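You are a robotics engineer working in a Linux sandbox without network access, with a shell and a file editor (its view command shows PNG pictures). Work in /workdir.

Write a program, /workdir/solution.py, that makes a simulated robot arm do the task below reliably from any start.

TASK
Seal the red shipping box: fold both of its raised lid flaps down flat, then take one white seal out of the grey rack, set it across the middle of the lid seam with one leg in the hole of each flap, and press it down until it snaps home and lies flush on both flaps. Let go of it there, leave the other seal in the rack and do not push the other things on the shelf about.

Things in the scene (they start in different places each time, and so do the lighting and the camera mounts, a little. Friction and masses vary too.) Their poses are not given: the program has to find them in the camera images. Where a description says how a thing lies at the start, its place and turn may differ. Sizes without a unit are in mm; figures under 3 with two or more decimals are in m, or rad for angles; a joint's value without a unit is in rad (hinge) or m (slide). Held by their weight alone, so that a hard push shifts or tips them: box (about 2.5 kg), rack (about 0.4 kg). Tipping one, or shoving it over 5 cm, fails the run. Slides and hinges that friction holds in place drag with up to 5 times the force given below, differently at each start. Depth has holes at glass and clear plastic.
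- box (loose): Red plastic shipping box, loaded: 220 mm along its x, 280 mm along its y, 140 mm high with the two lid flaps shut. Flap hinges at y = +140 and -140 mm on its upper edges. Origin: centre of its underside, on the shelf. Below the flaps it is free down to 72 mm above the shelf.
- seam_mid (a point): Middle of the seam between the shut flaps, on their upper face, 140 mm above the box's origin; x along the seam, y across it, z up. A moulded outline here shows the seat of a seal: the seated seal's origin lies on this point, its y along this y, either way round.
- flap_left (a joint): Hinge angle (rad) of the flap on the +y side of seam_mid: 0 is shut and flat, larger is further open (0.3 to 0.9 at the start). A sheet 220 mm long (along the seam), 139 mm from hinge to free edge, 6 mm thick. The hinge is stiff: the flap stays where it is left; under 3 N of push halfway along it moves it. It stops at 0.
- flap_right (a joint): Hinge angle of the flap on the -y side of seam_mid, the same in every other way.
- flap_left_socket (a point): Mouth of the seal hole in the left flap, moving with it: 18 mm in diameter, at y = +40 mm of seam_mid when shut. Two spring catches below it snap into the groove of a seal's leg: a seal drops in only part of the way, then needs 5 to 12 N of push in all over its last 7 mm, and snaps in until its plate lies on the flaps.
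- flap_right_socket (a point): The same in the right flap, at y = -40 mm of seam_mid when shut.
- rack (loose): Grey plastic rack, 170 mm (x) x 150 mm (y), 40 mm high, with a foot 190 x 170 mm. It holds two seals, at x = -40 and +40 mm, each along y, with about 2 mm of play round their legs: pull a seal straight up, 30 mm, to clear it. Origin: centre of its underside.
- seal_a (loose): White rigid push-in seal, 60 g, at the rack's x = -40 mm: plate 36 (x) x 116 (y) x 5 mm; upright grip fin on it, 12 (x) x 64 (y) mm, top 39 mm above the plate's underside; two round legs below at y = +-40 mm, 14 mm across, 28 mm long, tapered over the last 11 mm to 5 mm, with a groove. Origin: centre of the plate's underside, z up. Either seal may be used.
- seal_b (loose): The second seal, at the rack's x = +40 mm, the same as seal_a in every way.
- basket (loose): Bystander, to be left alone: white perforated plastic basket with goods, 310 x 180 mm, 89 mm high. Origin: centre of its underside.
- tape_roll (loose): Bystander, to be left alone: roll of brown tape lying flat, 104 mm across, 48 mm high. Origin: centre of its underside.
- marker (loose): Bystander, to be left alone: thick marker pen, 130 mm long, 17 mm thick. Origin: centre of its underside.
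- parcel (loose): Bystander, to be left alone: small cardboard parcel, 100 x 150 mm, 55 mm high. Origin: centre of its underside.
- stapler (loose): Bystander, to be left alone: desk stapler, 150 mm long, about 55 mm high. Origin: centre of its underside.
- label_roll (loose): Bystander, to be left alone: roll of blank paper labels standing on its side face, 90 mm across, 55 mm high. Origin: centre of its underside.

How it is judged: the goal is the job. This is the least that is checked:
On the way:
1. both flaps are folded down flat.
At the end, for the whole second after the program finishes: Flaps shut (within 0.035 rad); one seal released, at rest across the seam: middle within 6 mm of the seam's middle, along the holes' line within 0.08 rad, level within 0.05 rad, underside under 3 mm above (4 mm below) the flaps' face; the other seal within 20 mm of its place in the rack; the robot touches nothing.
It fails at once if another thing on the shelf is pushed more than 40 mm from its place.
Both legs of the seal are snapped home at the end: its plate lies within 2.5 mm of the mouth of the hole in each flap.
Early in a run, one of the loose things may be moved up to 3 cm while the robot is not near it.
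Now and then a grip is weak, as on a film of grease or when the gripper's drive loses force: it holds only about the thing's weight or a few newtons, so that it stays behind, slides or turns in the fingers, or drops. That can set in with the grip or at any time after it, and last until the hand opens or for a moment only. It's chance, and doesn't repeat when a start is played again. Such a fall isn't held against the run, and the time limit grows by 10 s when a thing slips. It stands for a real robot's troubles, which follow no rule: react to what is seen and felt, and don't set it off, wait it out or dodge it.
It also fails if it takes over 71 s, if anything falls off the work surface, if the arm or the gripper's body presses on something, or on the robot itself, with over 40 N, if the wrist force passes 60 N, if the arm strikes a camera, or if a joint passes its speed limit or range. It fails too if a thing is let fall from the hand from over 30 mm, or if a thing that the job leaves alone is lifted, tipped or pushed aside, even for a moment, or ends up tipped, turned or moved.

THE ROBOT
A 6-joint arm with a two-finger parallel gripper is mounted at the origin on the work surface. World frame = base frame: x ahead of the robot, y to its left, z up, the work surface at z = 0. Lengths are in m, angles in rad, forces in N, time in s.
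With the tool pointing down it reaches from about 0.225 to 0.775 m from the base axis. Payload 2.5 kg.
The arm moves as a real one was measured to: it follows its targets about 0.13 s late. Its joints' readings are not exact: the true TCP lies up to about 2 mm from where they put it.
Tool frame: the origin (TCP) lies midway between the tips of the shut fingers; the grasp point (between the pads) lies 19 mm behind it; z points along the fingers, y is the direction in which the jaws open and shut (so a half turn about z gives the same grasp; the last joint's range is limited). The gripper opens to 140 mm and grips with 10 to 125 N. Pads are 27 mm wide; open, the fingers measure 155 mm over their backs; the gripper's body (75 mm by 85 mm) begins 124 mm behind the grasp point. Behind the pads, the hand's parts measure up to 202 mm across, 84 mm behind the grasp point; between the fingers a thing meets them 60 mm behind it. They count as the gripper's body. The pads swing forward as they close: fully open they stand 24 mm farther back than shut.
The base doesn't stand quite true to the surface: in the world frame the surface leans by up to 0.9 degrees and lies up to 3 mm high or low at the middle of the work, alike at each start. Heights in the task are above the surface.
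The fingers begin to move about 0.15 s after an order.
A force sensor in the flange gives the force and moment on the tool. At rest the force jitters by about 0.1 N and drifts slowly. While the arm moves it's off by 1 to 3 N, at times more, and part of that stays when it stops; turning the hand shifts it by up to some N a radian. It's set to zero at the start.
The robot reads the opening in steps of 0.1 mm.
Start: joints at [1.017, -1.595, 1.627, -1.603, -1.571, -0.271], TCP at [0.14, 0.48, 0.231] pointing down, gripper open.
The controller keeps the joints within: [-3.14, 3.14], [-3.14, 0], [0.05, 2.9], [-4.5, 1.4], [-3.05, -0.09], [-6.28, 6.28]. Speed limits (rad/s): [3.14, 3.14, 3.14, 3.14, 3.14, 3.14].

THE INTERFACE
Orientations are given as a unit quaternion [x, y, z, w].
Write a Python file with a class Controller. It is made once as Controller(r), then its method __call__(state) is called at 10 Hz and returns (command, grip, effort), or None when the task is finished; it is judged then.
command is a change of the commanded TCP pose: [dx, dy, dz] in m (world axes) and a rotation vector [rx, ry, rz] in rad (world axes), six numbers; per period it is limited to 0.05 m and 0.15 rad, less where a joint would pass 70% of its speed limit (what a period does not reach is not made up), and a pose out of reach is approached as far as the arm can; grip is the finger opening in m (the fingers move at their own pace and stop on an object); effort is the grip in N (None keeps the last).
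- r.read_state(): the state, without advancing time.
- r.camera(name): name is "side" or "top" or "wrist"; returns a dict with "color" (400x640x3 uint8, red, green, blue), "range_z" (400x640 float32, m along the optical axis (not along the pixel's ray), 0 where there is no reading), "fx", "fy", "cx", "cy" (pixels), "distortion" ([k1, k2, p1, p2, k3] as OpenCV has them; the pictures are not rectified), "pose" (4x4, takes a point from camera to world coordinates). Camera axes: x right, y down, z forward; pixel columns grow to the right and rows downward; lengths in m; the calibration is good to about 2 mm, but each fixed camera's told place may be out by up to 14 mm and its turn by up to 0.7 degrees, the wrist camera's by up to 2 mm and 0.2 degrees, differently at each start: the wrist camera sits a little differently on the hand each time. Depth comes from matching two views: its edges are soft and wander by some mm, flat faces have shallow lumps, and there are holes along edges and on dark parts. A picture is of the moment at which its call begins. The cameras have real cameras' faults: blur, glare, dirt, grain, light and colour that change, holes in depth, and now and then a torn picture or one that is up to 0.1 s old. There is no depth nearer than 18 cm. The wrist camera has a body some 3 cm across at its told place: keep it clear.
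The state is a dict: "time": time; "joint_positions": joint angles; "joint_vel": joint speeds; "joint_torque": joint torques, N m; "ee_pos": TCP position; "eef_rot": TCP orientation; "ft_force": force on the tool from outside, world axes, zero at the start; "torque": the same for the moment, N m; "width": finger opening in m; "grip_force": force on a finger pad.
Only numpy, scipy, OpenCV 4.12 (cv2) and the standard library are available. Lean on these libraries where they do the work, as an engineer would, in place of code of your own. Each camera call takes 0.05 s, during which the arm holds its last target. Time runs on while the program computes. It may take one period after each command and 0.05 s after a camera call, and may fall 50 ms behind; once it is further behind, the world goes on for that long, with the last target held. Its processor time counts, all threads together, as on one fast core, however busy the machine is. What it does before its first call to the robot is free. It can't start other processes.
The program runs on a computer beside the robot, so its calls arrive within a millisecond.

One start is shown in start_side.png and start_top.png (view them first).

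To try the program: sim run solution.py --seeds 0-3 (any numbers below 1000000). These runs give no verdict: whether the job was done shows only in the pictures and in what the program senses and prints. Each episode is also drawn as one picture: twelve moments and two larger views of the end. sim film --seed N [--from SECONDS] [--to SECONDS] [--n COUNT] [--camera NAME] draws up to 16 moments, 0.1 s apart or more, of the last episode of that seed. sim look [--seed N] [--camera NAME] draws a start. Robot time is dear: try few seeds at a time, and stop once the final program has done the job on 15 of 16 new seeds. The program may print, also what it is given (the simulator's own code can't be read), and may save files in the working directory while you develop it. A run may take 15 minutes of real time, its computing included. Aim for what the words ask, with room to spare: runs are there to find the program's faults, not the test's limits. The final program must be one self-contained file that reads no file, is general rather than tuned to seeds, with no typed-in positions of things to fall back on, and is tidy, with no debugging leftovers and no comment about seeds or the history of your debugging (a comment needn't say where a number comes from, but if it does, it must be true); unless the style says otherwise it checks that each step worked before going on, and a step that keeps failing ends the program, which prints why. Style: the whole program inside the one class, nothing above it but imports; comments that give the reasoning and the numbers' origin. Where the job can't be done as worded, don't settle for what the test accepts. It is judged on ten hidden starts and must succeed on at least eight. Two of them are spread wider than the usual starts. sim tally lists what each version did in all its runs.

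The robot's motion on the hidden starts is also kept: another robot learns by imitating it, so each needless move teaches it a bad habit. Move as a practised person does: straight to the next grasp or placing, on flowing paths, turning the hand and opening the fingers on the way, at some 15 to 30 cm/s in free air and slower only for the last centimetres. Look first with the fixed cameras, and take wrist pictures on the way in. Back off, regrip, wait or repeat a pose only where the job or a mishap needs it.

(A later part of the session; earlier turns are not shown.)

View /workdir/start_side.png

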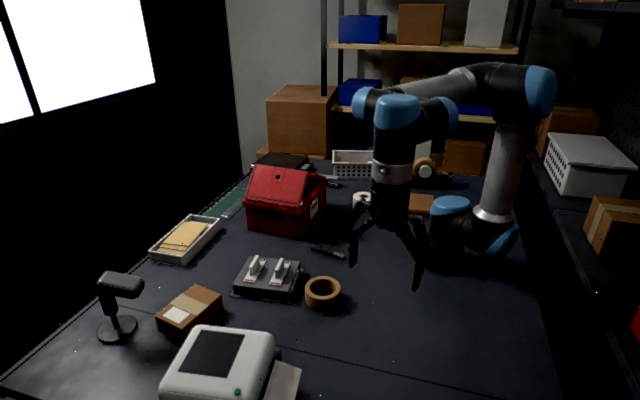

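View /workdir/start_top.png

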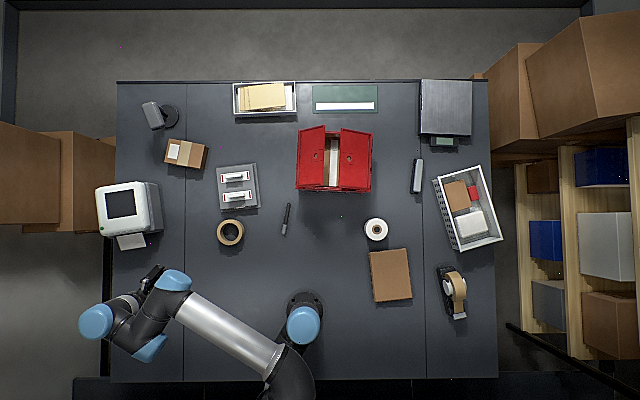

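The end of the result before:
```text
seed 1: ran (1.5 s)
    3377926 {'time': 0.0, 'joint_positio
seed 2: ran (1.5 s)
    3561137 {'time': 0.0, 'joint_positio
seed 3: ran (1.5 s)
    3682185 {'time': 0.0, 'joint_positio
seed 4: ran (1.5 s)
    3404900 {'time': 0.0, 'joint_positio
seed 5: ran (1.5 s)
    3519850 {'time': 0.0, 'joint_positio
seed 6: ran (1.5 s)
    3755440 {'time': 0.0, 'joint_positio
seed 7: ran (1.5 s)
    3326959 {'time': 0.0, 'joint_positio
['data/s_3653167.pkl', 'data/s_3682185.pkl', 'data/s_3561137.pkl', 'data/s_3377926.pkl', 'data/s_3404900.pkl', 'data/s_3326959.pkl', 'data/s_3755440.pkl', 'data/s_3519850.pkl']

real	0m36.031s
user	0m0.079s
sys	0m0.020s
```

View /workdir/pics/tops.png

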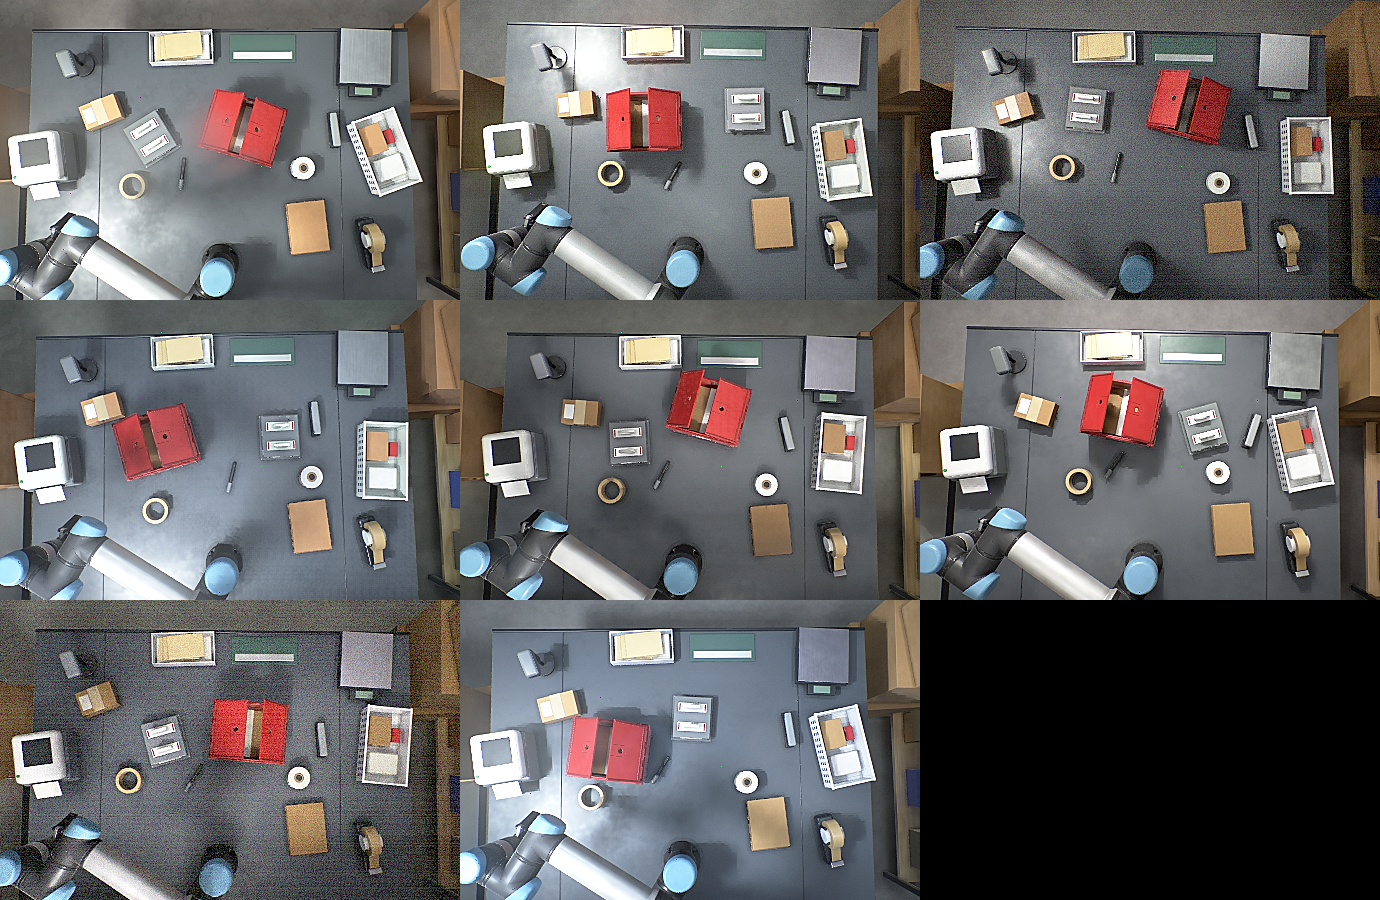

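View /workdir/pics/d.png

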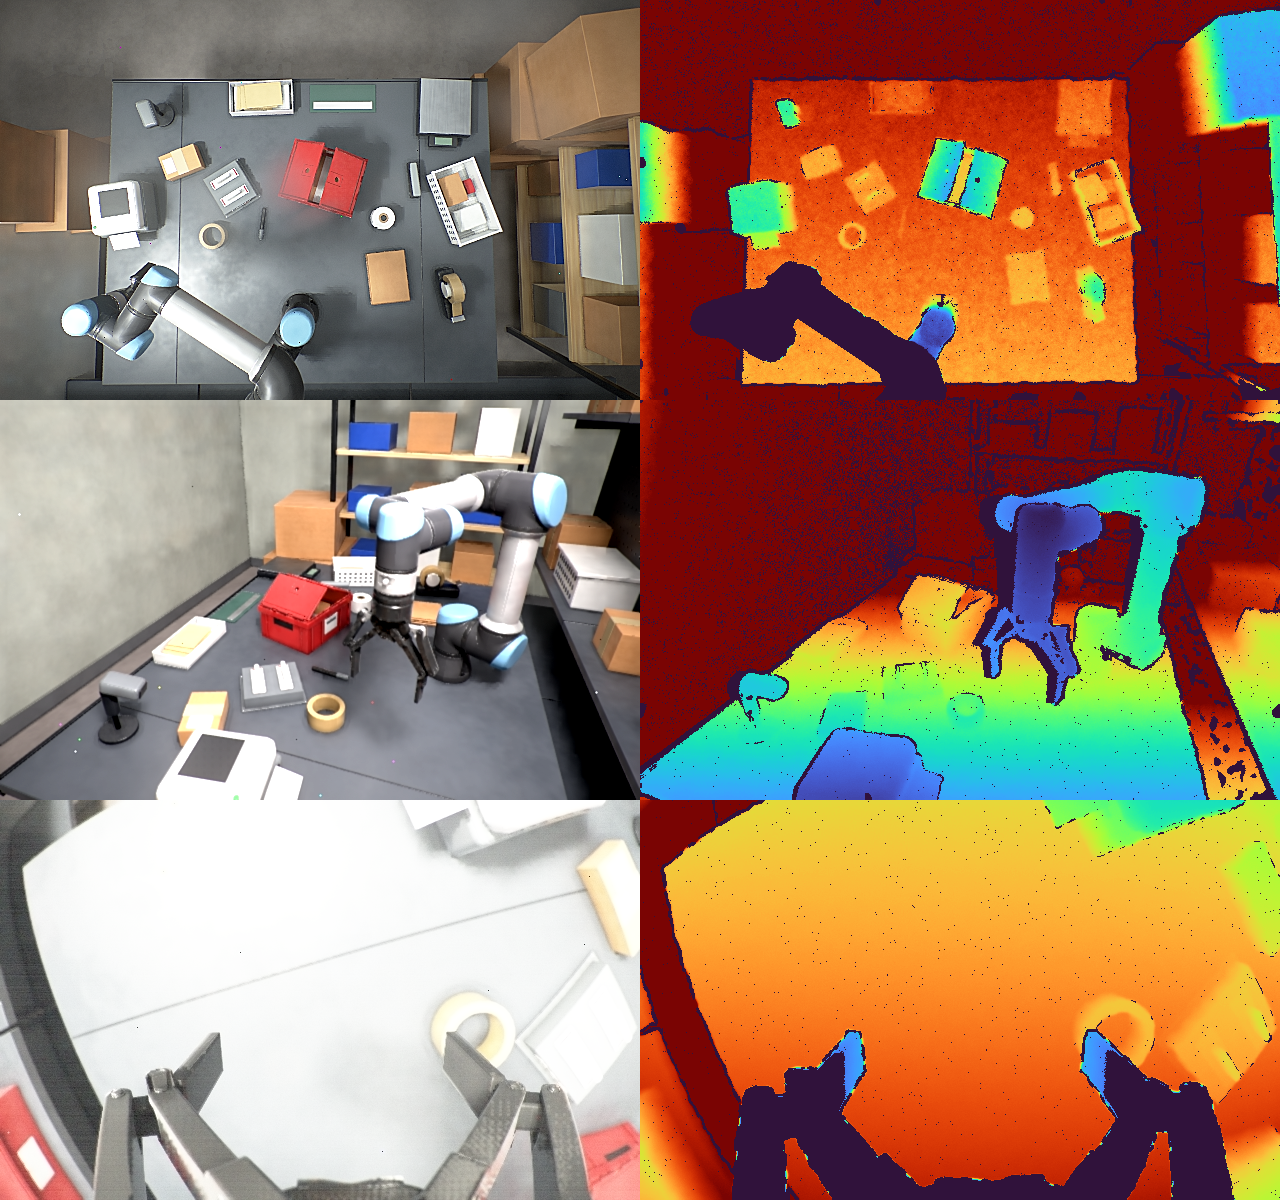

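```bash
cd /workdir; cat > lib.py <<'E'
import pickle,glob,cv2,numpy as np,os
def rays(c):
    K=np.array([[c['fx'],0,c['cx']],[0,c['fy'],c['cy']],[0,0,1]])
    u,v=np.meshgrid(np.arange(640.),np.arange(400.))
    p=cv2.undistortPointsIter(np.stack([u,v],-1).reshape(-1,1,2),K,np.array(c['distortion']),None,None,(3,30,1e-6)).reshape(400,640,2)
    return np.dstack([p,np.ones((400,640))])
def cloud(c):
    return (rays(c)*c['range_z'][...,None])@c['pose'][:3,:3].T+c['pose'][:3,3]
def turbo(z,a,b): return cv2.applyColorMap(np.uint8(np.clip((z-a)/(b-a),0,1)*255),cv2.COLORMAP_TURBO)
def starts(): return [pickle.load(open(f,'rb')) for f in sorted(glob.glob('/workdir/data/s_*.pkl'),key=os.path.getmtime)]
E
cat > v2.py <<'E'
from lib import *
out=[]
for d in starts():
    c=d['top'];P=cloud(c)
    m=(P[...,0]>.1)&(P[...,0]<.8)&(abs(P[...,1])<.6)&(abs(P[...,2])<.04)&(c['range_z']>0)
    p=P[m];A=np.c_[p[:,:2],np.ones(len(p))];k=np.ones(len(p),bool)
    for t in (.015,.008,.005,.005):
        w=np.linalg.lstsq(A[k],p[k,2],rcond=None)[0];k=abs(A@w-p[:,2])<t
    print(w.round(4),(A@w-p[:,2])[k].std(), c['pose'][:3,3].round(3))
    H=P[...,2]-P[...,0]*w[0]-P[...,1]*w[1]-w[2]
    H[c['range_z']==0]=-1
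    s=np.s_[100:250,170:440]
    out.append(cv2.resize(np.hstack([c['color'][s][...,::-1],turbo(H[s],-.01,.12)]),None,fx=1.6,fy=1.6))
cv2.imwrite('pics/a.png',np.hstack([np.vstack(out[:4]),np.vstack(out[4:])]))
E
python3 v2.py; sim look --seed 1 --camera side
```

View /workdir/pics/a.png

```text
[ 0.0039 -0.0004  0.0035] 0.002663902089429192 [ 0.365 -0.074  1.442]
[ 0.0065 -0.0098 -0.0043] 0.002684222169392858 [ 0.368 -0.063  1.47 ]
[0.013  0.0004 0.0106] 0.0026672943357105433 [ 0.356 -0.047  1.471]
[ 0.0046  0.0077 -0.0019] 0.0026857425525519296 [ 0.338 -0.06   1.457]
[ 0.0048 -0.0005 -0.0145] 0.0026871990872951454 [ 0.34  -0.074  1.457]
[ 0.0175 -0.0036 -0.0088] 0.0026711097950258412 [ 0.333 -0.074  1.443]
[ 0.0102 -0.011  -0.0005] 0.0026767431958377576 [ 0.376 -0.075  1.455]
[ 0.0081 -0.0011 -0.0127] 0.0026783508440898834 [ 0.352 -0.051  1.447]
picture: /workdir/pics/look_1.png
```

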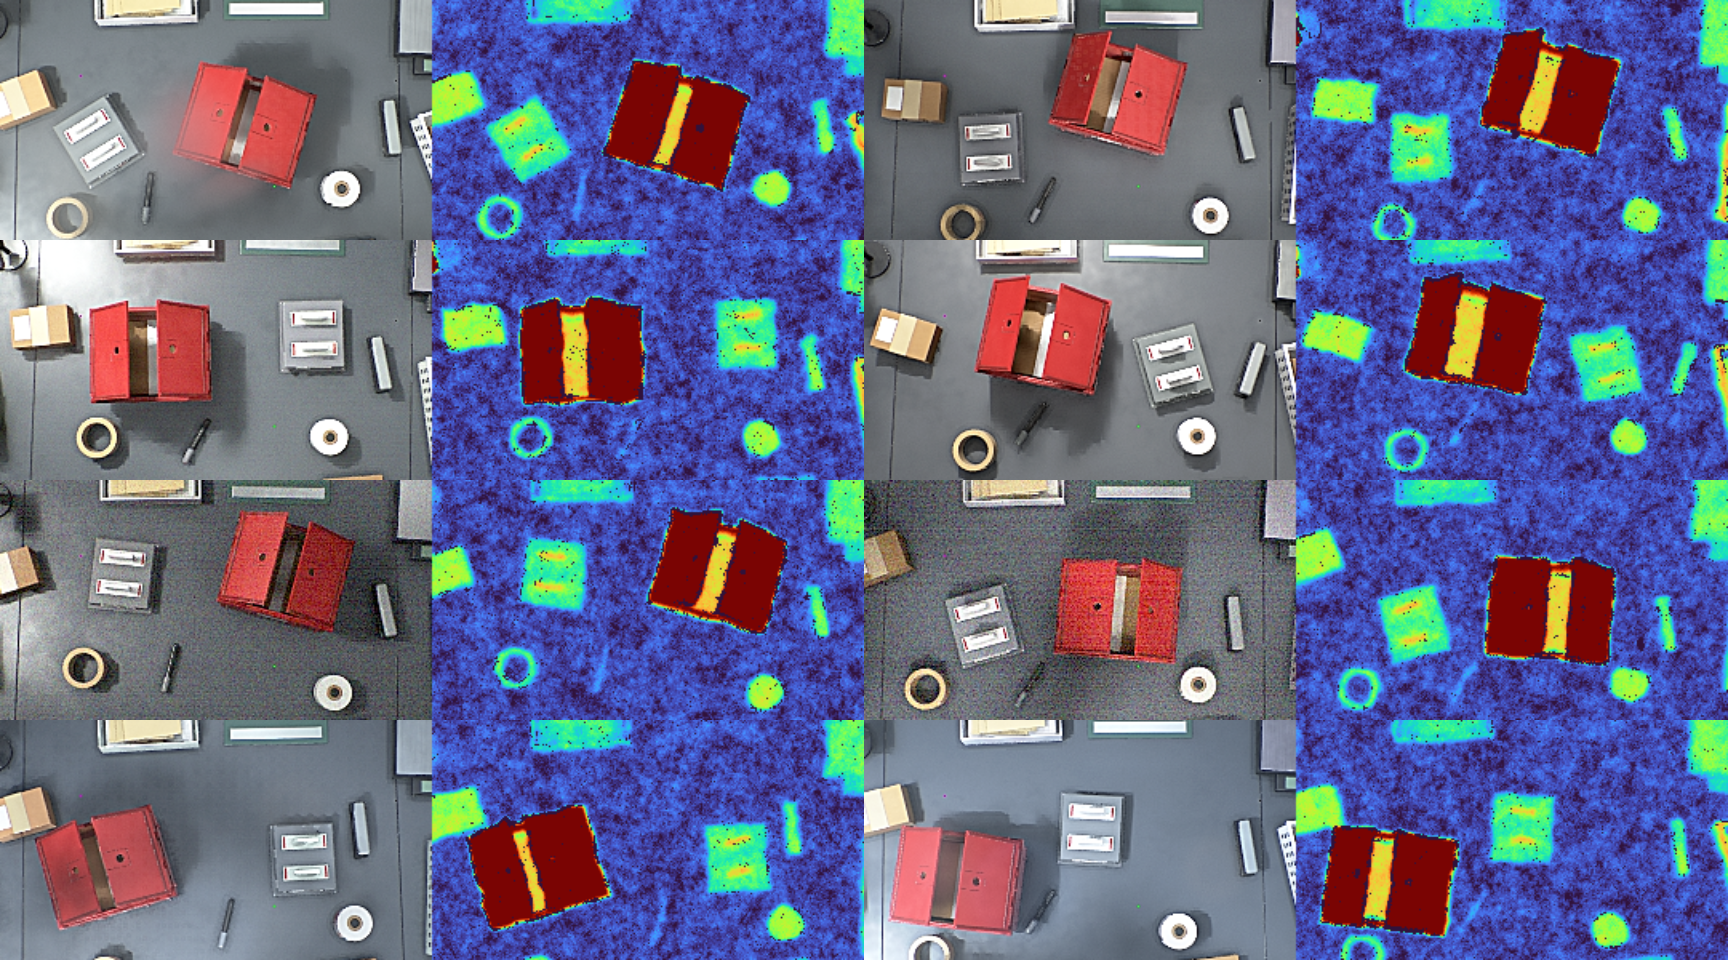

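```bash
cd /workdir; cat > ex1.py <<'E'
import cv2
import numpy as np
from scipy.optimize import least_squares
from scipy.spatial.transform import Rotation as Rot
import pickle,time

class Controller:
    def __init__(self,r):
        self.r=r; self.rays={}; self.plan=self.job(); self.grip=.14; self.effort=60; self.log=[]; self.pics=[]
        self.vel=np.zeros(3); self.spin=np.zeros(3)
    def __call__(self,st):
        self.st=st
        self.log.append((st,getattr(self,'pos',st['ee_pos']).copy(),self.grip))
        o=next(self.plan,None)
        if o is None: pickle.dump((self.log,self.pics),open('/workdir/data/e_%d.pkl'%self.tag,'wb'))
        return o
    def shot(self,name):
        st=self.r.read_state()
        c=self.r.camera(name); self.pics.append((name,st,dict(c)))
        if name not in self.rays:
            K=np.array([[c['fx'],0,c['cx']],[0,c['fy'],c['cy']],[0,0,1]])
            u,v=np.meshgrid(np.arange(640.),np.arange(400.))
            p=cv2.undistortPointsIter(np.stack([u,v],-1).reshape(-1,1,2),K,np.array(c['distortion']),None,None,(1,8,0)).reshape(400,640,2)
            self.rays[name]=np.dstack([p,np.ones((400,640))]).astype(np.float32)
        T=c['pose'].astype(np.float32)
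        c['xyz']=cv2.transform(self.rays[name]*c['range_z'][...,None],T[:3])
        return c
    def plane(self,p,tols):
        A=np.c_[p[:,:2],np.ones(len(p))];w=np.array([0,0,np.median(p[:,2])])
        for t in tols:
            k=abs(A@w-p[:,2])<t; w=np.linalg.lstsq(A[k],p[k,2],rcond=None)[0]
        return w
    def survey(self,c):
        ok=c['range_z']>0
        P=c['xyz'][ok];col=c['color'][ok].astype(np.float32)
        k=(P[:,0]>.15)&(P[:,0]<.9)&(abs(P[:,1])<.65)&(P[:,2]>-.06)&(P[:,2]<.3)
        P,col=P[k],col[k]
        w=self.plane(P[P[:,2]<.04][::7],(.02,.01,.006,.005))
        h=P[:,2]-P[:,:2]@w[:2]-w[2]
        g=.005;x0=np.array([.15,-.65]);sh=(150,260)
        ij=np.minimum(((P[:,:2]-x0)/g).astype(int),np.array(sh)-1);idx=ij[:,0]*sh[1]+ij[:,1]
        def grid(v): return cv2.GaussianBlur(np.bincount(idx,v,sh[0]*sh[1]).reshape(sh).astype(np.float32),(3,3),.6)
        n=grid(np.ones(len(h)))+1e-6
        H=grid(h)/n; G=grid(col.min(1))/n
        red=(col[:,0]>1.3*col[:,1:].max(1))&(h>.115)
        m=(grid(red*1.)/n>.5).astype(np.uint8)
        m=cv2.morphologyEx(m,cv2.MORPH_OPEN,np.ones((2,2)))
        nl,lab,stats,_=cv2.connectedComponentsWithStats(cv2.dilate(m,np.ones((23,23))))
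        best=1+np.argmax(np.bincount(lab[m>0])[1:])
        q=(np.argwhere((lab==best)&(m>0))*g+x0).astype(np.float32)
        (cx,cy),(a,b),ang=cv2.minAreaRect(q)
        yaw=np.radians(ang)+(np.pi/2 if a>b else 0); yaw=(yaw+np.pi/2)%np.pi-np.pi/2
        P2=np.c_[P[:,:2],h]
        box=self.fit_flaps(P2[h>.125],np.array([cx,cy,.14,yaw,.6,.6]))
        res=[]
        u=(np.arange(45)-22)*g;X,Y=np.meshgrid(u,u,indexing='ij')
        Hc=np.clip(H,0,.09).astype(np.float32)
        for yaw in np.arange(-np.pi/2,np.pi/2,np.pi/36):
            x=X*np.cos(yaw)+Y*np.sin(yaw);y=-X*np.sin(yaw)+Y*np.cos(yaw)
            body=(abs(x)<.085)&(abs(y)<.075);plate=(abs(abs(x)-.04)<.018)&(abs(y)<.058);fin=(abs(abs(x)-.04)<.006)&(abs(y)<.032)
            t=cv2.GaussianBlur((body*.04+plate*.005+fin*.03).astype(np.float32),(5,5),1)
            s1=cv2.matchTemplate(Hc,t,cv2.TM_CCOEFF_NORMED)
            t2=(plate-body*plate.sum()/body.sum()).astype(np.float32)
            s2=cv2.matchTemplate(G,t2,cv2.TM_CCOEFF_NORMED)
            s=s1+s2
            i=np.unravel_index(s.argmax(),s.shape)
            res.append((s[i],s1[i],s2[i],*(x0+(np.array(i)+22.5)*g),yaw))
        res.sort(reverse=True)
        far=[r for r in res if np.hypot(r[3]-res[0][3],r[4]-res[0][4])>.1]
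        print('box',box.round(3),(round(a,3),round(b,3)),'rack',np.round(res[0],3),'next',np.round(far[0][:3],2) if far else None)
        return box,np.array(res[0][3:])
    def fit_flaps(self,P,b):
        b=b.copy()
        P=P[np.hypot(*(P[:,:2]-b[:2]).T)<.24]; P=P[::max(1,len(P)//1500)]
        def local(b):
            c,s=np.cos(b[3]),np.sin(b[3]);d=P-b[:3]
            x=d[:,0]*c+d[:,1]*s;y=-d[:,0]*s+d[:,1]*c
            th=np.where(y>0,b[4],b[5]);u=.14-abs(y)
            return x,y,u*np.cos(th)+d[:,2]*np.sin(th),-u*np.sin(th)+d[:,2]*np.cos(th)
        for tol in (.05,.015,.006):
            x,y,r,n=local(b);k=(abs(x)<.1+tol)&(r>.025)&(r<.135)&(abs(n)<tol)
            e=np.array([-np.sin(b[3]),np.cos(b[3])])
            def mk(v): return np.r_[b[:2]+e*v[0],b[2:]+v[1:]]
            b=mk(least_squares(lambda v:local(mk(v))[3][k],np.zeros(5),loss='soft_l1',f_scale=.002,max_nfev=6,x_scale=[.01,.01,.1,.1,.1]).x)
        x,y,r,n=local(b);k=(r>.02)&(r<.135)&(abs(n)<.005)
        lo,hi=np.percentile(x[k],[1,99])
        b[:2]+=(lo+hi)/2*np.array([np.cos(b[3]),np.sin(b[3])])
        print('  ext',round(hi-lo,3),'n',k.sum(),'rms',n[k].std().round(4))
        return b
    def down(self,yaw): return Rot.from_euler('z',yaw)*Rot.from_euler('x',np.pi)
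    def step(self,d,w=np.zeros(3)):
        self.pos=self.pos+d; self.rot=Rot.from_rotvec(w)*self.rot
        return np.r_[d,w],self.grip,self.effort
    def go(self,p,R,T,every=0):
        p0=self.pos.copy();w=(R*self.rot.inv()).as_rotvec();n=int(T*10);s0=0
        for i in range(1,n+1):
            s=(1-np.cos(np.pi*i/n))/2
            yield self.step((p-p0)*(s-s0),w*(s-s0));s0=s
            if every and i%every==0: self.shot('wrist')
    def wait(self,n):
        for i in range(n): yield self.step(np.zeros(3))
    def job(self):
        self.pos=self.st['ee_pos'].copy();self.rot=Rot.from_quat(self.st['eef_rot'])
        c=self.shot('top');self.tag=abs(c['pose'][0,3]*1e7)
        box,rack=self.survey(c)
        ex=np.array([np.cos(box[3]),np.sin(box[3]),0])
        yield from self.go(np.r_[box[:2],.29]-ex*.04,self.down(box[3]),2.6,4)
        yield from self.wait(3)
        c=self.shot('wrist');P=c['xyz'][::2,::2][c['range_z'][::2,::2]>0]
        box=self.fit_flaps(P[(P[:,2]>.125)&(P[:,2]<.27)],box);print(box)
        ex=np.array([np.cos(box[3]),np.sin(box[3]),0])
        back=lambda w:.1*(.9987-np.sqrt(1-(w/.2-.05)**2))
        r=.112;th=max(box[4:])+.1
        c0=box[:3]-ex*.04
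        self.grip=min(.14,2*(.14-r*np.cos(th)))
        yield from self.go(c0+[0,0,r*np.sin(th)-back(self.grip)],self.down(box[3]),.8)
        z=r*np.sin(th)
        while z>-.01:
            z-=.008 if z>.02 else .003 if z>.008 else .001
            self.grip=min(.14,2*(.14-np.sqrt(r*r-z*z)))
            yield self.step(c0+[0,0,z-back(self.grip)]-self.pos)
            if self.st['ft_force'][2]>30:break
        self.shot('wrist')
        yield from self.go(self.pos+[0,0,.06],self.rot,.6,2)
        yield from self.wait(3);self.shot('wrist');self.shot('top')
        sg=-np.sign(rack[1]-box[1]);R=self.down(rack[2]+sg*np.pi/2)
        s=np.r_[rack[:2]-.04*np.array([np.cos(rack[2]),np.sin(rack[2])]),.19]
        self.grip=.05
        yield from self.go(s,R,1.8,4)
        yield from self.wait(3);self.shot('wrist')
        yield from self.go(s-[0,0,.09],R,.8,4)
        yield from self.wait(3);self.shot('wrist')
E
cat > t1.py <<'E'
from lib import *
import ex1,time
for d in starts():
    class R:
        def camera(s,n): return d[n]
        def read_state(s): return d['st']
    c=ex1.Controller(R());t=time.process_time();c.survey(c.shot('top'));print(time.process_time()-t)
E
python3 t1.py
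```

```text
  ext 0.206 n 1222 rms 0.0025
box [ 0.541 -0.091  0.14  -0.303  0.62   0.481] (0.297, 0.246) rack [1.4   0.964 0.436 0.522 0.282 0.524] next [1.08 0.81 0.26]
0.3311366200000001
  ext 0.208 n 1096 rms 0.0024
box [0.54  0.164 0.143 0.029 0.674 0.707] (0.241, 0.3) rack [ 1.249  0.964  0.285  0.618 -0.252  0.087] next [0.95 0.81 0.14]
0.26143186500000004
  ext 0.203 n 1142 rms 0.0024
box [ 0.628 -0.188  0.139 -0.24   0.722  0.521] (0.299, 0.242) rack [ 1.433  0.97   0.463  0.638  0.233 -0.087] next None
0.271588951
  ext 0.205 n 1180 rms 0.0025
box [0.479 0.275 0.14  0.274 0.507 0.428] (0.243, 0.295) rack [ 1.517  0.952  0.565  0.507 -0.228 -0.   ] next None
0.26580830899999963
  ext 0.206 n 1036 rms 0.0025
box [ 0.615 -0.09   0.143 -0.261  0.843  0.384] (0.304, 0.242) rack [ 1.511  0.952  0.56   0.488  0.247 -0.   ] next [1.11 0.81 0.3 ]
0.2701696389999997
  ext 0.208 n 1018 rms 0.0024
box [ 0.597  0.097  0.139 -0.135  0.766  0.692] (0.301, 0.245) rack [ 1.456  0.97   0.486  0.558 -0.233  0.262] next [1.07 0.77 0.3 ]
0.23668884699999992
  ext 0.206 n 1171 rms 0.0023
box [ 0.524 -0.119  0.14  -0.07   0.423  0.802] (0.301, 0.235) rack [1.434 0.96  0.473 0.493 0.228 0.262] next None
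0.24267757600000017
  ext 0.201 n 1131 rms 0.0024
box [ 0.446  0.28   0.143 -0.137  0.574  0.694] (0.299, 0.235) rack [ 1.362  0.966  0.396  0.582 -0.042 -0.087] next None
0.23098170300000032
```

```bash
cd /workdir; time sim run ex1.py --seeds 0-0; ls pics data
```

```text
seed 0: ran (12.67 s, 0.07 s of it while the program computed)
  peaks (forces smoothed over 0.04 s; joint_speed as a share of its limit): {'wrist_N': 45.8, 'joint_speed': 0.4}
  printed:
      ext 0.206 n 1222 rms 0.0025
    box [ 0.541 -0.091  0.14  -0.303  0.62   0.481] (0.297, 0.246) rack [1.4   0.964 0.436 0.522 0.282 0.524] next [1.08 0.81 0.26]
      ext 0.21 n 1343 rms 0.001
    [ 0.5388111  -0.11060052  0.14425842 -0.2848862   0.62651838  0.48261707]
seed 0 drawn, picture: /workdir/pics/film_9_0.png
1 run
data:
e_3653167.pkl
s_3326959.pkl
s_3377926.pkl
s_3404900.pkl
s_3519850.pkl
s_3561137.pkl
s_3653167.pkl
s_3682185.pkl
s_3755440.pkl

pics:
a.png
d.png
film_9_0.png
look_1.png
tops.png

real	0m54.334s
user	0m0.071s
sys	0m0.021s
```

```bash
cd /workdir; cat > v3.py <<'E'
from lib import *
np.set_printoptions(precision=4,suppress=True,linewidth=200)
log,pics=pickle.load(open('data/e_3653167.pkl','rb'))
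for st,p,g in log: print('%.2f'%st['time'],(st['ee_pos']*1e3).round(1),((p-st['ee_pos'])*1e3).round(1),'w %.1f %.1f'%(g*1e3,st['width']*1e3),st['ft_force'].round(1),st['torque'].round(2),round(st['grip_force'],1),st['joint_vel'][0].round(2))
w=[(st,c) for n,st,c in pics if n=='wrist'];print([round(s['time'],2) for s,c in w])
ims=[cv2.resize(c['color'][...,::-1],None,fx=.6,fy=.6) for s,c in w];ims+=[ims[0]*0]*(-len(ims)%4)
cv2.imwrite('pics/a.png',np.vstack([np.hstack(ims[i:i+4]) for i in range(0,len(ims),4)]))
E
python3 v3.py
```

View /workdir/pics/film_9_0.png

View /workdir/pics/a.png

```text
0.00 [139.5 480.1 231.2] [0. 0. 0.] w 140.0 140.1 [0. 0. 0.] [-0. -0.  0.] 0.0 0.0
0.22 [139.8 479.8 231.2] [ 1.1 -1.7  0.2] w 140.0 140.1 [-0.5  0.5 -0.1] [0.02 0.02 0.  ] 0.0 -0.02
0.32 [141.1 477.6 231.4] [ 3.7 -5.6  0.6] w 140.0 140.1 [-0.8  0.3  0.4] [ 0.05  0.05 -0.  ] 0.0 -0.09
0.42 [144.8 472.  232. ] [  6.5 -10.    1.1] w 140.0 140.1 [-1.3  0.6 -0.3] [0.07 0.04 0.  ] 0.0 -0.17
0.52 [151.  462.6 233. ] [  9.4 -14.5   1.5] w 140.0 140.1 [-0.2  0.9 -0.9] [ 0.07  0.05 -0.  ] 0.0 -0.27
0.67 [161.1 447.1 234.7] [ 10.6 -16.5   1.7] w 140.0 140.1 [-0.7  1.7  0.2] [ 0.14  0.08 -0.01] 0.0 -0.29
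0.77 [171.  432.1 236.3] [ 14.2 -22.3   2.3] w 140.0 140.1 [-2.   0.4  1.5] [0.1  0.04 0.  ] 0.0 -0.46
0.87 [184.1 412.3 238.4] [ 16.6 -26.4   2.7] w 140.0 140.1 [ 0.  -0.3 -1.1] [0.05 0.01 0.  ] 0.0 -0.58
0.97 [199.4 389.1 240.9] [ 18.6 -29.8   3. ] w 140.0 140.1 [-0.6 -0.7 -1.3] [ 0.05 -0.02 -0.01] 0.0 -0.7
1.12 [219.2 358.5 244.2] [ 17.5 -28.    2.8] w 140.0 140.1 [-0.4  2.  -0.4] [ 0.18  0.09 -0.01] 0.0 -0.62
1.22 [235.5 333.8 246.7] [ 21.2 -34.1   3.4] w 140.0 140.1 [ 2.9  0.7 -1.5] [ 0.06 -0.03 -0.02] 0.0 -0.86
1.32 [255.  304.4 249.9] [ 22.7 -36.9   3.7] w 140.0 140.1 [ 0.1 -0.4 -1.2] [ 0.02 -0.06 -0.02] 0.0 -0.99
1.42 [275.8 272.8 253.2] [ 23.5 -38.5   3.8] w 140.0 140.1 [ 1.6 -0.8 -1.7] [-0.01 -0.07 -0.01] 0.0 -1.05
1.57 [300.5 233.9 257.2] [ 20.6 -33.3   3.4] w 140.0 140.1 [ 0.8  0.  -0.3] [ 0.15  0.06 -0.01] 0.0 -0.79
1.67 [319.4 205.3 260.3] [ 23.7 -38.5   3.9] w 140.0 140.1 [ 3.6 -2.1  0. ] [ 0.02 -0.06 -0.02] 0.0 -0.98
1.77 [340.7 172.9 263.7] [ 23.9 -39.3   3.9] w 140.0 140.1 [ 2.9  0.  -1.3] [-0.07 -0.13 -0.03] 0.0 -0.98
1.87 [362.1 140.  267.2] [ 23.5 -38.6   3.8] w 140.0 140.1 [ 4.5 -2.9 -0.2] [-0.09 -0.13 -0.03] 0.0 -0.9
2.02 [386.3 101.6 271.1] [ 19.2 -30.9   3.2] w 140.0 140.1 [ 2.8 -2.2 -0. ] [ 0.05  0.   -0.03] 0.0 -0.58
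2.12 [403.5  75.5 274. ] [ 20.9 -33.7   3.3] w 140.0 140.1 [ 2.7 -3.7  1.1] [-0.09 -0.11 -0.04] 0.0 -0.64
2.22 [421.7  47.4 277. ] [ 19.9 -32.2   3.1] w 140.0 140.1 [ 2.4 -5.4  0.2] [-0.19 -0.14 -0.04] 0.0 -0.58
2.32 [439.   20.6 279.8] [ 18.2 -29.3   2.8] w 140.0 140.1 [ 3.6 -3.2  1.7] [-0.23 -0.17 -0.05] 0.0 -0.49
2.47 [457.2  -8.3 282.6] [ 13.4 -21.2   2.2] w 140.0 140.1 [ 3.6 -3.7 -0.2] [-0.08 -0.08 -0.05] 0.0 -0.28
2.57 [468.8 -26.  284.6] [ 13.2 -21.    2. ] w 140.0 140.1 [ 4.3 -5.6  0.5] [-0.19 -0.16 -0.06] 0.0 -0.29
2.67 [479.9 -43.3 286.4] [ 11.1 -17.5   1.7] w 140.0 140.1 [ 4.1 -5.5 -0.5] [-0.24 -0.17 -0.06] 0.0 -0.24
2.77 [489.1 -57.6 287.8] [  8.4 -13.2   1.4] w 140.0 140.1 [ 5.3 -4.4 -1.3] [-0.26 -0.18 -0.05] 0.0 -0.18
2.92 [497.2 -70.3 289. ] [ 4.3 -6.7  0.8] w 140.0 140.1 [ 4.8 -5.5 -0.5] [-0.21 -0.15 -0.06] 0.0 -0.08
3.02 [500.5 -75.4 289.6] [ 2.3 -3.6  0.4] w 140.0 140.1 [ 3.6 -7.4  0.4] [-0.26 -0.17 -0.06] 0.0 -0.05
3.12 [502.3 -78.1 289.9] [ 0.6 -0.9  0.1] w 140.0 140.1 [ 4.7 -6.3 -0.6] [-0.26 -0.19 -0.06] 0.0 -0.02
3.22 [502.7 -78.8 289.9] [ 0.1 -0.2  0.1] w 140.0 140.1 [ 4.3 -6.4 -0.1] [-0.24 -0.15 -0.06] 0.0 -0.0
3.32 [502.8 -79.  290. ] [ 0. -0.  0.] w 140.0 140.1 [ 4.1 -6.3 -0.3] [-0.23 -0.14 -0.07] 0.0 0.0
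3.47 [502.9 -79.1 289.5] [-0.1 -0.6 -2.8] w 112.6 140.1 [ 3.6 -5.6  0.2] [-0.19 -0.13 -0.06] 0.0 -0.01
3.57 [502.8 -80.  286.2] [-0.4 -2.  -8.7] w 112.6 130.1 [ 3.9 -6.6  0.4] [-0.2  -0.14 -0.06] 0.0 -0.03
3.67 [502.7 -82.  277.9] [ -0.6  -3.3 -14.3] w 112.6 112.8 [ 3.7 -6.   0.4] [-0.19 -0.14 -0.06] 0.0 -0.05
3.77 [502.4 -85.  265.2] [ -0.7  -4.1 -17.9] w 112.6 112.5 [ 4.3 -6.6  0.9] [-0.22 -0.15 -0.07] 0.0 -0.07
3.87 [501.9 -88.7 249.8] [ -0.8  -4.4 -18.8] w 112.6 112.5 [ 4.5 -5.8 -0.4] [-0.21 -0.13 -0.06] 0.0 -0.07
3.97 [501.4 -92.4 233.9] [ -0.6  -4.  -16.8] w 112.6 112.5 [ 3.7 -6.1 -0.8] [-0.22 -0.14 -0.06] 0.0 -0.07
4.07 [500.9 -95.6 220.2] [ -0.4  -2.9 -12.3] w 112.6 112.5 [ 4.  -6.3  0.8] [-0.23 -0.13 -0.06] 0.0 -0.05
4.17 [500.5 -97.9 210.6] [-0.1 -1.5 -5.9] w 112.6 112.5 [ 3.7 -6.8 -0.8] [-0.23 -0.14 -0.06] 0.0 -0.03
4.27 [500.4 -99.  205.4] [-0.  -0.4 -5.2] w 99.6 112.5 [ 4.5 -6.7  0.1] [-0.24 -0.14 -0.08] 0.0 -0.01
4.37 [500.5 -99.3 200.8] [-0.  -0.1 -6.1] w 88.9 102.7 [ 3.4 -6.  -0.9] [-0.23 -0.14 -0.06] 0.0 -0.0
4.47 [500.7 -98.9 195.5] [-0.3 -0.5 -7.1] w 80.0 90.6 [5.7 1.3 1.8] [ 2.08 -0.71 -0.05] 2.8 0.01
4.57 [500.7 -98.9 189.7] [-0.3 -0.5 -7.9] w 72.7 80.9 [ 5.5 -0.6  3.4] [ 1.58 -0.5  -0.05] 2.9 0.0
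4.67 [500.8 -99.4 183.4] [-0.4  0.1 -8.8] w 66.8 73.5 [ 3.3 -6.   8.5] [ 0.04  0.08 -0.06] 5.7 -0.0
4.77 [501.  -99.6 176.6] [-0.6  0.3 -9.3] w 62.3 67.3 [ 3.  -7.  11.3] [-0.21 -0.06 -0.07] 5.8 -0.0
4.87 [501.1 -99.8 169.4] [-0.7  0.4 -9.7] w 59.0 62.7 [ 4.8 -7.5 10.2] [-0.51 -0.4  -0.05] 5.8 -0.0
4.97 [501.1 -99.7 162.7] [-0.7  0.3 -5.8] w 58.1 59.3 [ 6.  -7.   9.5] [-0.52 -0.8  -0.07] 5.7 -0.0
5.07 [501.2 -99.7 158.6] [-0.7  0.4 -4.7] w 57.4 58.3 [ 4.9 -6.9 11.5] [-0.34 -0.42 -0.06] 5.9 -0.0
5.17 [501.2 -99.8 155.6] [-0.8  0.4 -4.6] w 56.8 57.4 [ 3.9 -7.6 12.5] [-0.34 -0.38 -0.06] 5.9 -0.0
5.27 [501.3 -99.8 152.7] [-0.8  0.4 -4.6] w 56.4 56.8 [ 5.  -7.1 13.2] [-0.33 -0.37 -0.06] 5.9 0.0
5.37 [501.2 -99.8 150. ] [-0.8  0.4 -2.9] w 56.3 56.3 [ 5.2 -6.4 12.6] [-0.39 -0.53 -0.06] 5.9 -0.0
5.47 [501.3 -99.8 148.5] [-0.8  0.4 -2.4] w 56.2 56.2 [ 4.6 -6.3 13. ] [-0.32 -0.44 -0.05] 6.0 0.0
5.57 [501.2 -99.8 147.4] [-0.8  0.5 -2.3] w 56.1 56.2 [ 4.3 -7.2 13. ] [-0.36 -0.4  -0.06] 6.0 -0.0
5.67 [501.3 -99.8 146.4] [-0.8  0.4 -2.3] w 56.1 56.0 [ 4.8 -6.8 13.1] [-0.44 -0.4  -0.06] 6.0 -0.0
5.77 [501.3 -99.8 145.4] [-0.8  0.4 -2.3] w 56.0 56.0 [ 5.  -6.5 12.4] [-0.34 -0.45 -0.05] 6.0 0.0
5.87 [501.3 -99.8 144.4] [-0.9  0.4 -2.3] w 56.0 56.0 [ 4.8 -6.8 12.7] [-0.47 -0.43 -0.07] 6.0 -0.0
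5.97 [501.3 -99.8 143.4] [-0.9  0.4 -2.3] w 56.0 56.0 [ 5.2 -6.7 13. ] [-0.34 -0.48 -0.06] 6.0 -0.0
6.07 [501.3 -99.8 142.4] [-0.9  0.4 -2.3] w 56.0 56.0 [ 5.  -5.8 12.7] [-0.3  -0.51 -0.05] 6.0 0.0
6.17 [501.3 -99.8 141.4] [-0.9  0.4 -2.3] w 56.1 56.0 [ 4.6 -6.1 12.5] [-0.3  -0.52 -0.06] 6.1 0.0
6.27 [501.3 -99.8 140.4] [-0.9  0.4 -2.3] w 56.1 56.0 [ 4.8 -6.7 12.1] [-0.32 -0.52 -0.06] 6.1 -0.0
6.37 [501.3 -99.8 139.4] [-0.9  0.4 -2.3] w 56.2 56.0 [ 5.  -6.4 12.2] [-0.36 -0.52 -0.07] 6.1 -0.0
6.47 [501.3 -99.8 138.7] [-0.9  0.5 -2.6] w 56.3 56.0 [-0.1 -4.5 25.1] [ 0.31  1.09 -0.06] 12.4 0.0
6.57 [501.4 -99.9 138.4] [-1.   0.5 -3.4] w 56.4 56.2 [-5.7 -2.7 38. ] [ 1.1   3.01 -0.07] 19.1 0.0
6.72 [501.4 -99.8 138.6] [-1.   0.5  0.5] w 56.4 56.3 [-2.8 -3.9 27.8] [ 0.61  2.   -0.07] 13.8 -0.0
6.82 [500.5 -99.4 140.4] [-0.1  0.1  9.6] w 56.4 56.3 [ 3.9 -6.  -2. ] [-0.19 -0.1  -0.07] 0.0 -0.0
6.97 [500.3 -99.3 151.1] [ 0.1 -0.1 14. ] w 56.4 56.3 [ 3.6 -6.3 -1.4] [-0.21 -0.12 -0.06] 0.0 0.0
7.07 [500.4 -99.3 163.2] [ 0.  -0.  16.8] w 56.4 56.3 [ 3.6 -6.1 -0.2] [-0.21 -0.14 -0.06] 0.0 0.0
7.22 [500.6 -99.4 179.8] [-0.1  0.1 11.3] w 56.4 56.3 [ 3.8 -5.3 -1. ] [-0.21 -0.14 -0.07] 0.0 0.0
7.32 [500.6 -99.4 188.5] [-0.1  0.1  6.6] w 56.4 56.3 [ 4.4 -6.1  0.2] [-0.23 -0.14 -0.07] 0.0 0.0
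7.47 [500.5 -99.4 194.4] [-0.1  0.   0.7] w 56.4 56.3 [ 4.2 -6.4 -0.4] [-0.23 -0.15 -0.07] 0.0 -0.0
7.57 [500.5 -99.4 194.9] [-0.   0.   0.1] w 56.4 56.3 [ 4.5 -6.  -0.4] [-0.22 -0.15 -0.06] 0.0 0.0
7.67 [500.4 -99.4 195. ] [-0. -0.  0.] w 56.4 56.3 [ 4.6 -5.8 -1. ] [-0.22 -0.15 -0.07] 0.0 0.0
7.87 [500.4 -98.9 195. ] [-0.1  2.3 -0. ] w 50.0 56.3 [ 4.7 -6.2 -0.2] [-0.26 -0.17 -0.07] 0.0 0.02
7.97 [500.3 -96.  195. ] [-0.3  7.5 -0.1] w 50.0 50.4 [ 3.9 -6.9 -0.2] [-0.32 -0.15 -0.06] 0.0 0.09
8.07 [500.1 -88.5 194.9] [-0.5 13.4 -0.1] w 50.0 50.1 [ 3.5 -6.2 -0.1] [-0.33 -0.13 -0.06] 0.0 0.18
8.17 [499.7 -76.1 194.7] [-0.8 19.1 -0.2] w 50.0 50.1 [ 2.8 -7.3  0.2] [-0.32 -0.15 -0.06] 0.0 0.28
8.32 [499.1 -55.8 194.5] [-0.9 21.1 -0.3] w 50.0 50.1 [ 3.8 -8.4  0.2] [-0.42 -0.15 -0.07] 0.0 0.29
8.42 [498.5 -36.8 194.2] [-1.2 27.9 -0.4] w 50.0 50.1 [ 3.3 -8.   0.5] [-0.36 -0.13 -0.07] 0.0 0.44
8.52 [497.8 -12.2 193.8] [-1.5 31.9 -0.4] w 50.0 50.1 [ 2.7 -6.8 -0.1] [-0.33 -0.12 -0.07] 0.0 0.52
8.62 [497.   15.7 193.5] [-1.7 34.5 -0.5] w 50.0 50.1 [ 3.9 -9.8 -1. ] [-0.32 -0.12 -0.07] 0.0 0.58
8.77 [495.6  51.  193. ] [-1.4 30.6 -0.5] w 50.0 50.1 [ 5.3 -9.4 -0.5] [-0.48 -0.13 -0.07] 0.0 0.47
8.87 [494.8  77.7 192.6] [-1.8 35.3 -0.5] w 50.0 50.1 [ 2.3 -8.5 -1.8] [-0.35 -0.12 -0.08] 0.0 0.6
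8.97 [493.8 107.9 192.2] [-1.8 35.5 -0.5] w 50.0 50.1 [  2.3 -10.3   1.5] [-0.3  -0.12 -0.09] 0.0 0.62
9.07 [492.8 138.1 191.8] [-1.8 33.9 -0.6] w 50.0 50.1 [ 1.9 -9.7  0.4] [-0.29 -0.11 -0.09] 0.0 0.6
9.22 [491.3 172.  191.3] [-1.2 25.8 -0.4] w 50.0 50.1 [  1.9 -11.2  -1.1] [-0.45 -0.09 -0.09] 0.0 0.39
9.32 [490.6 193.9 191. ] [-1.3 26.3 -0.4] w 50.0 50.1 [ 2.7 -9.  -0.6] [-0.3  -0.1  -0.09] 0.0 0.44
9.42 [489.8 215.8 190.7] [-1.1 22.5 -0.4] w 50.0 50.1 [ 2.3 -9.3  0.7] [-0.28 -0.08 -0.1 ] 0.0 0.39
9.52 [489.  234.2 190.4] [-0.8 17.3 -0.3] w 50.0 50.1 [ 1.4 -8.7 -0.6] [-0.25 -0.07 -0.09] 0.0 0.31
9.67 [488.3 250.8 190.2] [-0.3  8.9 -0.1] w 50.0 50.1 [  1.9 -10.5   0.7] [-0.35 -0.06 -0.1 ] 0.0 0.14
9.77 [488.  257.7 190.1] [-0.2  4.8 -0.1] w 50.0 50.1 [ 1.4 -8.8  0.1] [-0.26 -0.06 -0.1 ] 0.0 0.1
9.87 [487.9 261.3 190. ] [-0.   1.2  0. ] w 50.0 50.1 [ 1.8 -9.2 -0.3] [-0.27 -0.07 -0.1 ] 0.0 0.03
9.97 [487.8 262.3 190. ] [0.  0.2 0. ] w 50.0 50.1 [ 1.4 -9.9 -0.1] [-0.34 -0.07 -0.1 ] 0.0 0.01
10.07 [487.8 262.5 190. ] [0. 0. 0.] w 50.0 50.1 [  1.8 -10.1   0.4] [-0.34 -0.07 -0.1 ] 0.0 -0.0
10.22 [487.9 262.5 189.5] [-0.1 -0.  -2.9] w 50.0 50.1 [ 1.4 -9.8  0.5] [-0.34 -0.07 -0.1 ] 0.0 0.0
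10.32 [488.  262.6 186. ] [-0.2 -0.1 -9.2] w 50.0 50.1 [  1.8 -10.1   1. ] [-0.33 -0.07 -0.1 ] 0.0 -0.0
10.42 [488.1 262.6 177.3] [ -0.3  -0.1 -15.1] w 50.0 50.1 [ 1.8 -9.   1.4] [-0.33 -0.08 -0.09] 0.0 0.0
10.52 [488.2 262.6 163.8] [ -0.3  -0.1 -18.8] w 50.0 50.1 [ 2.  -9.7  0.5] [-0.32 -0.07 -0.09] 0.0 0.0
10.67 [488.  262.6 144.6] [ -0.2  -0.1 -16.8] w 50.0 50.1 [  3.  -10.    2.3] [-0.33 -0.08 -0.09] 0.0 0.0
10.77 [488.1 262.6 130.3] [ -0.2  -0.1 -17.1] w 50.0 50.1 [ 0.9 -9.9  0.7] [-0.32 -0.06 -0.09] 0.0 0.0
10.87 [487.9 262.5 116.3] [ -0.   -0.  -12.8] w 50.0 50.1 [  1.  -10.   -0.5] [-0.33 -0.06 -0.09] 0.0 0.0
10.97 [487.7 262.5 106.2] [ 0.1  0.  -6.2] w 50.0 50.1 [ 2.3 -9.1 -1. ] [-0.32 -0.08 -0.09] 0.0 0.0
11.12 [487.7 262.5 100.6] [ 0.1  0.  -0.6] w 50.0 50.1 [ 1.2 -9.9 -0.6] [-0.34 -0.06 -0.09] 0.0 0.0
11.22 [487.8 262.5 100.1] [ 0.  -0.  -0.1] w 50.0 50.1 [ 1.2 -9.2 -0.9] [-0.34 -0.06 -0.09] 0.0 -0.0
11.32 [487.8 262.5 100. ] [ 0. -0. -0.] w 50.0 50.1 [ 1.3 -9.7 -0.5] [-0.34 -0.06 -0.09] 0.0 0.0
[0.52, 0.97, 1.42, 1.87, 2.32, 2.77, 3.32, 6.57, 6.82, 7.07, 7.32, 7.67, 8.17, 8.62, 9.07, 9.52, 10.07, 10.52, 10.97, 11.32]
```

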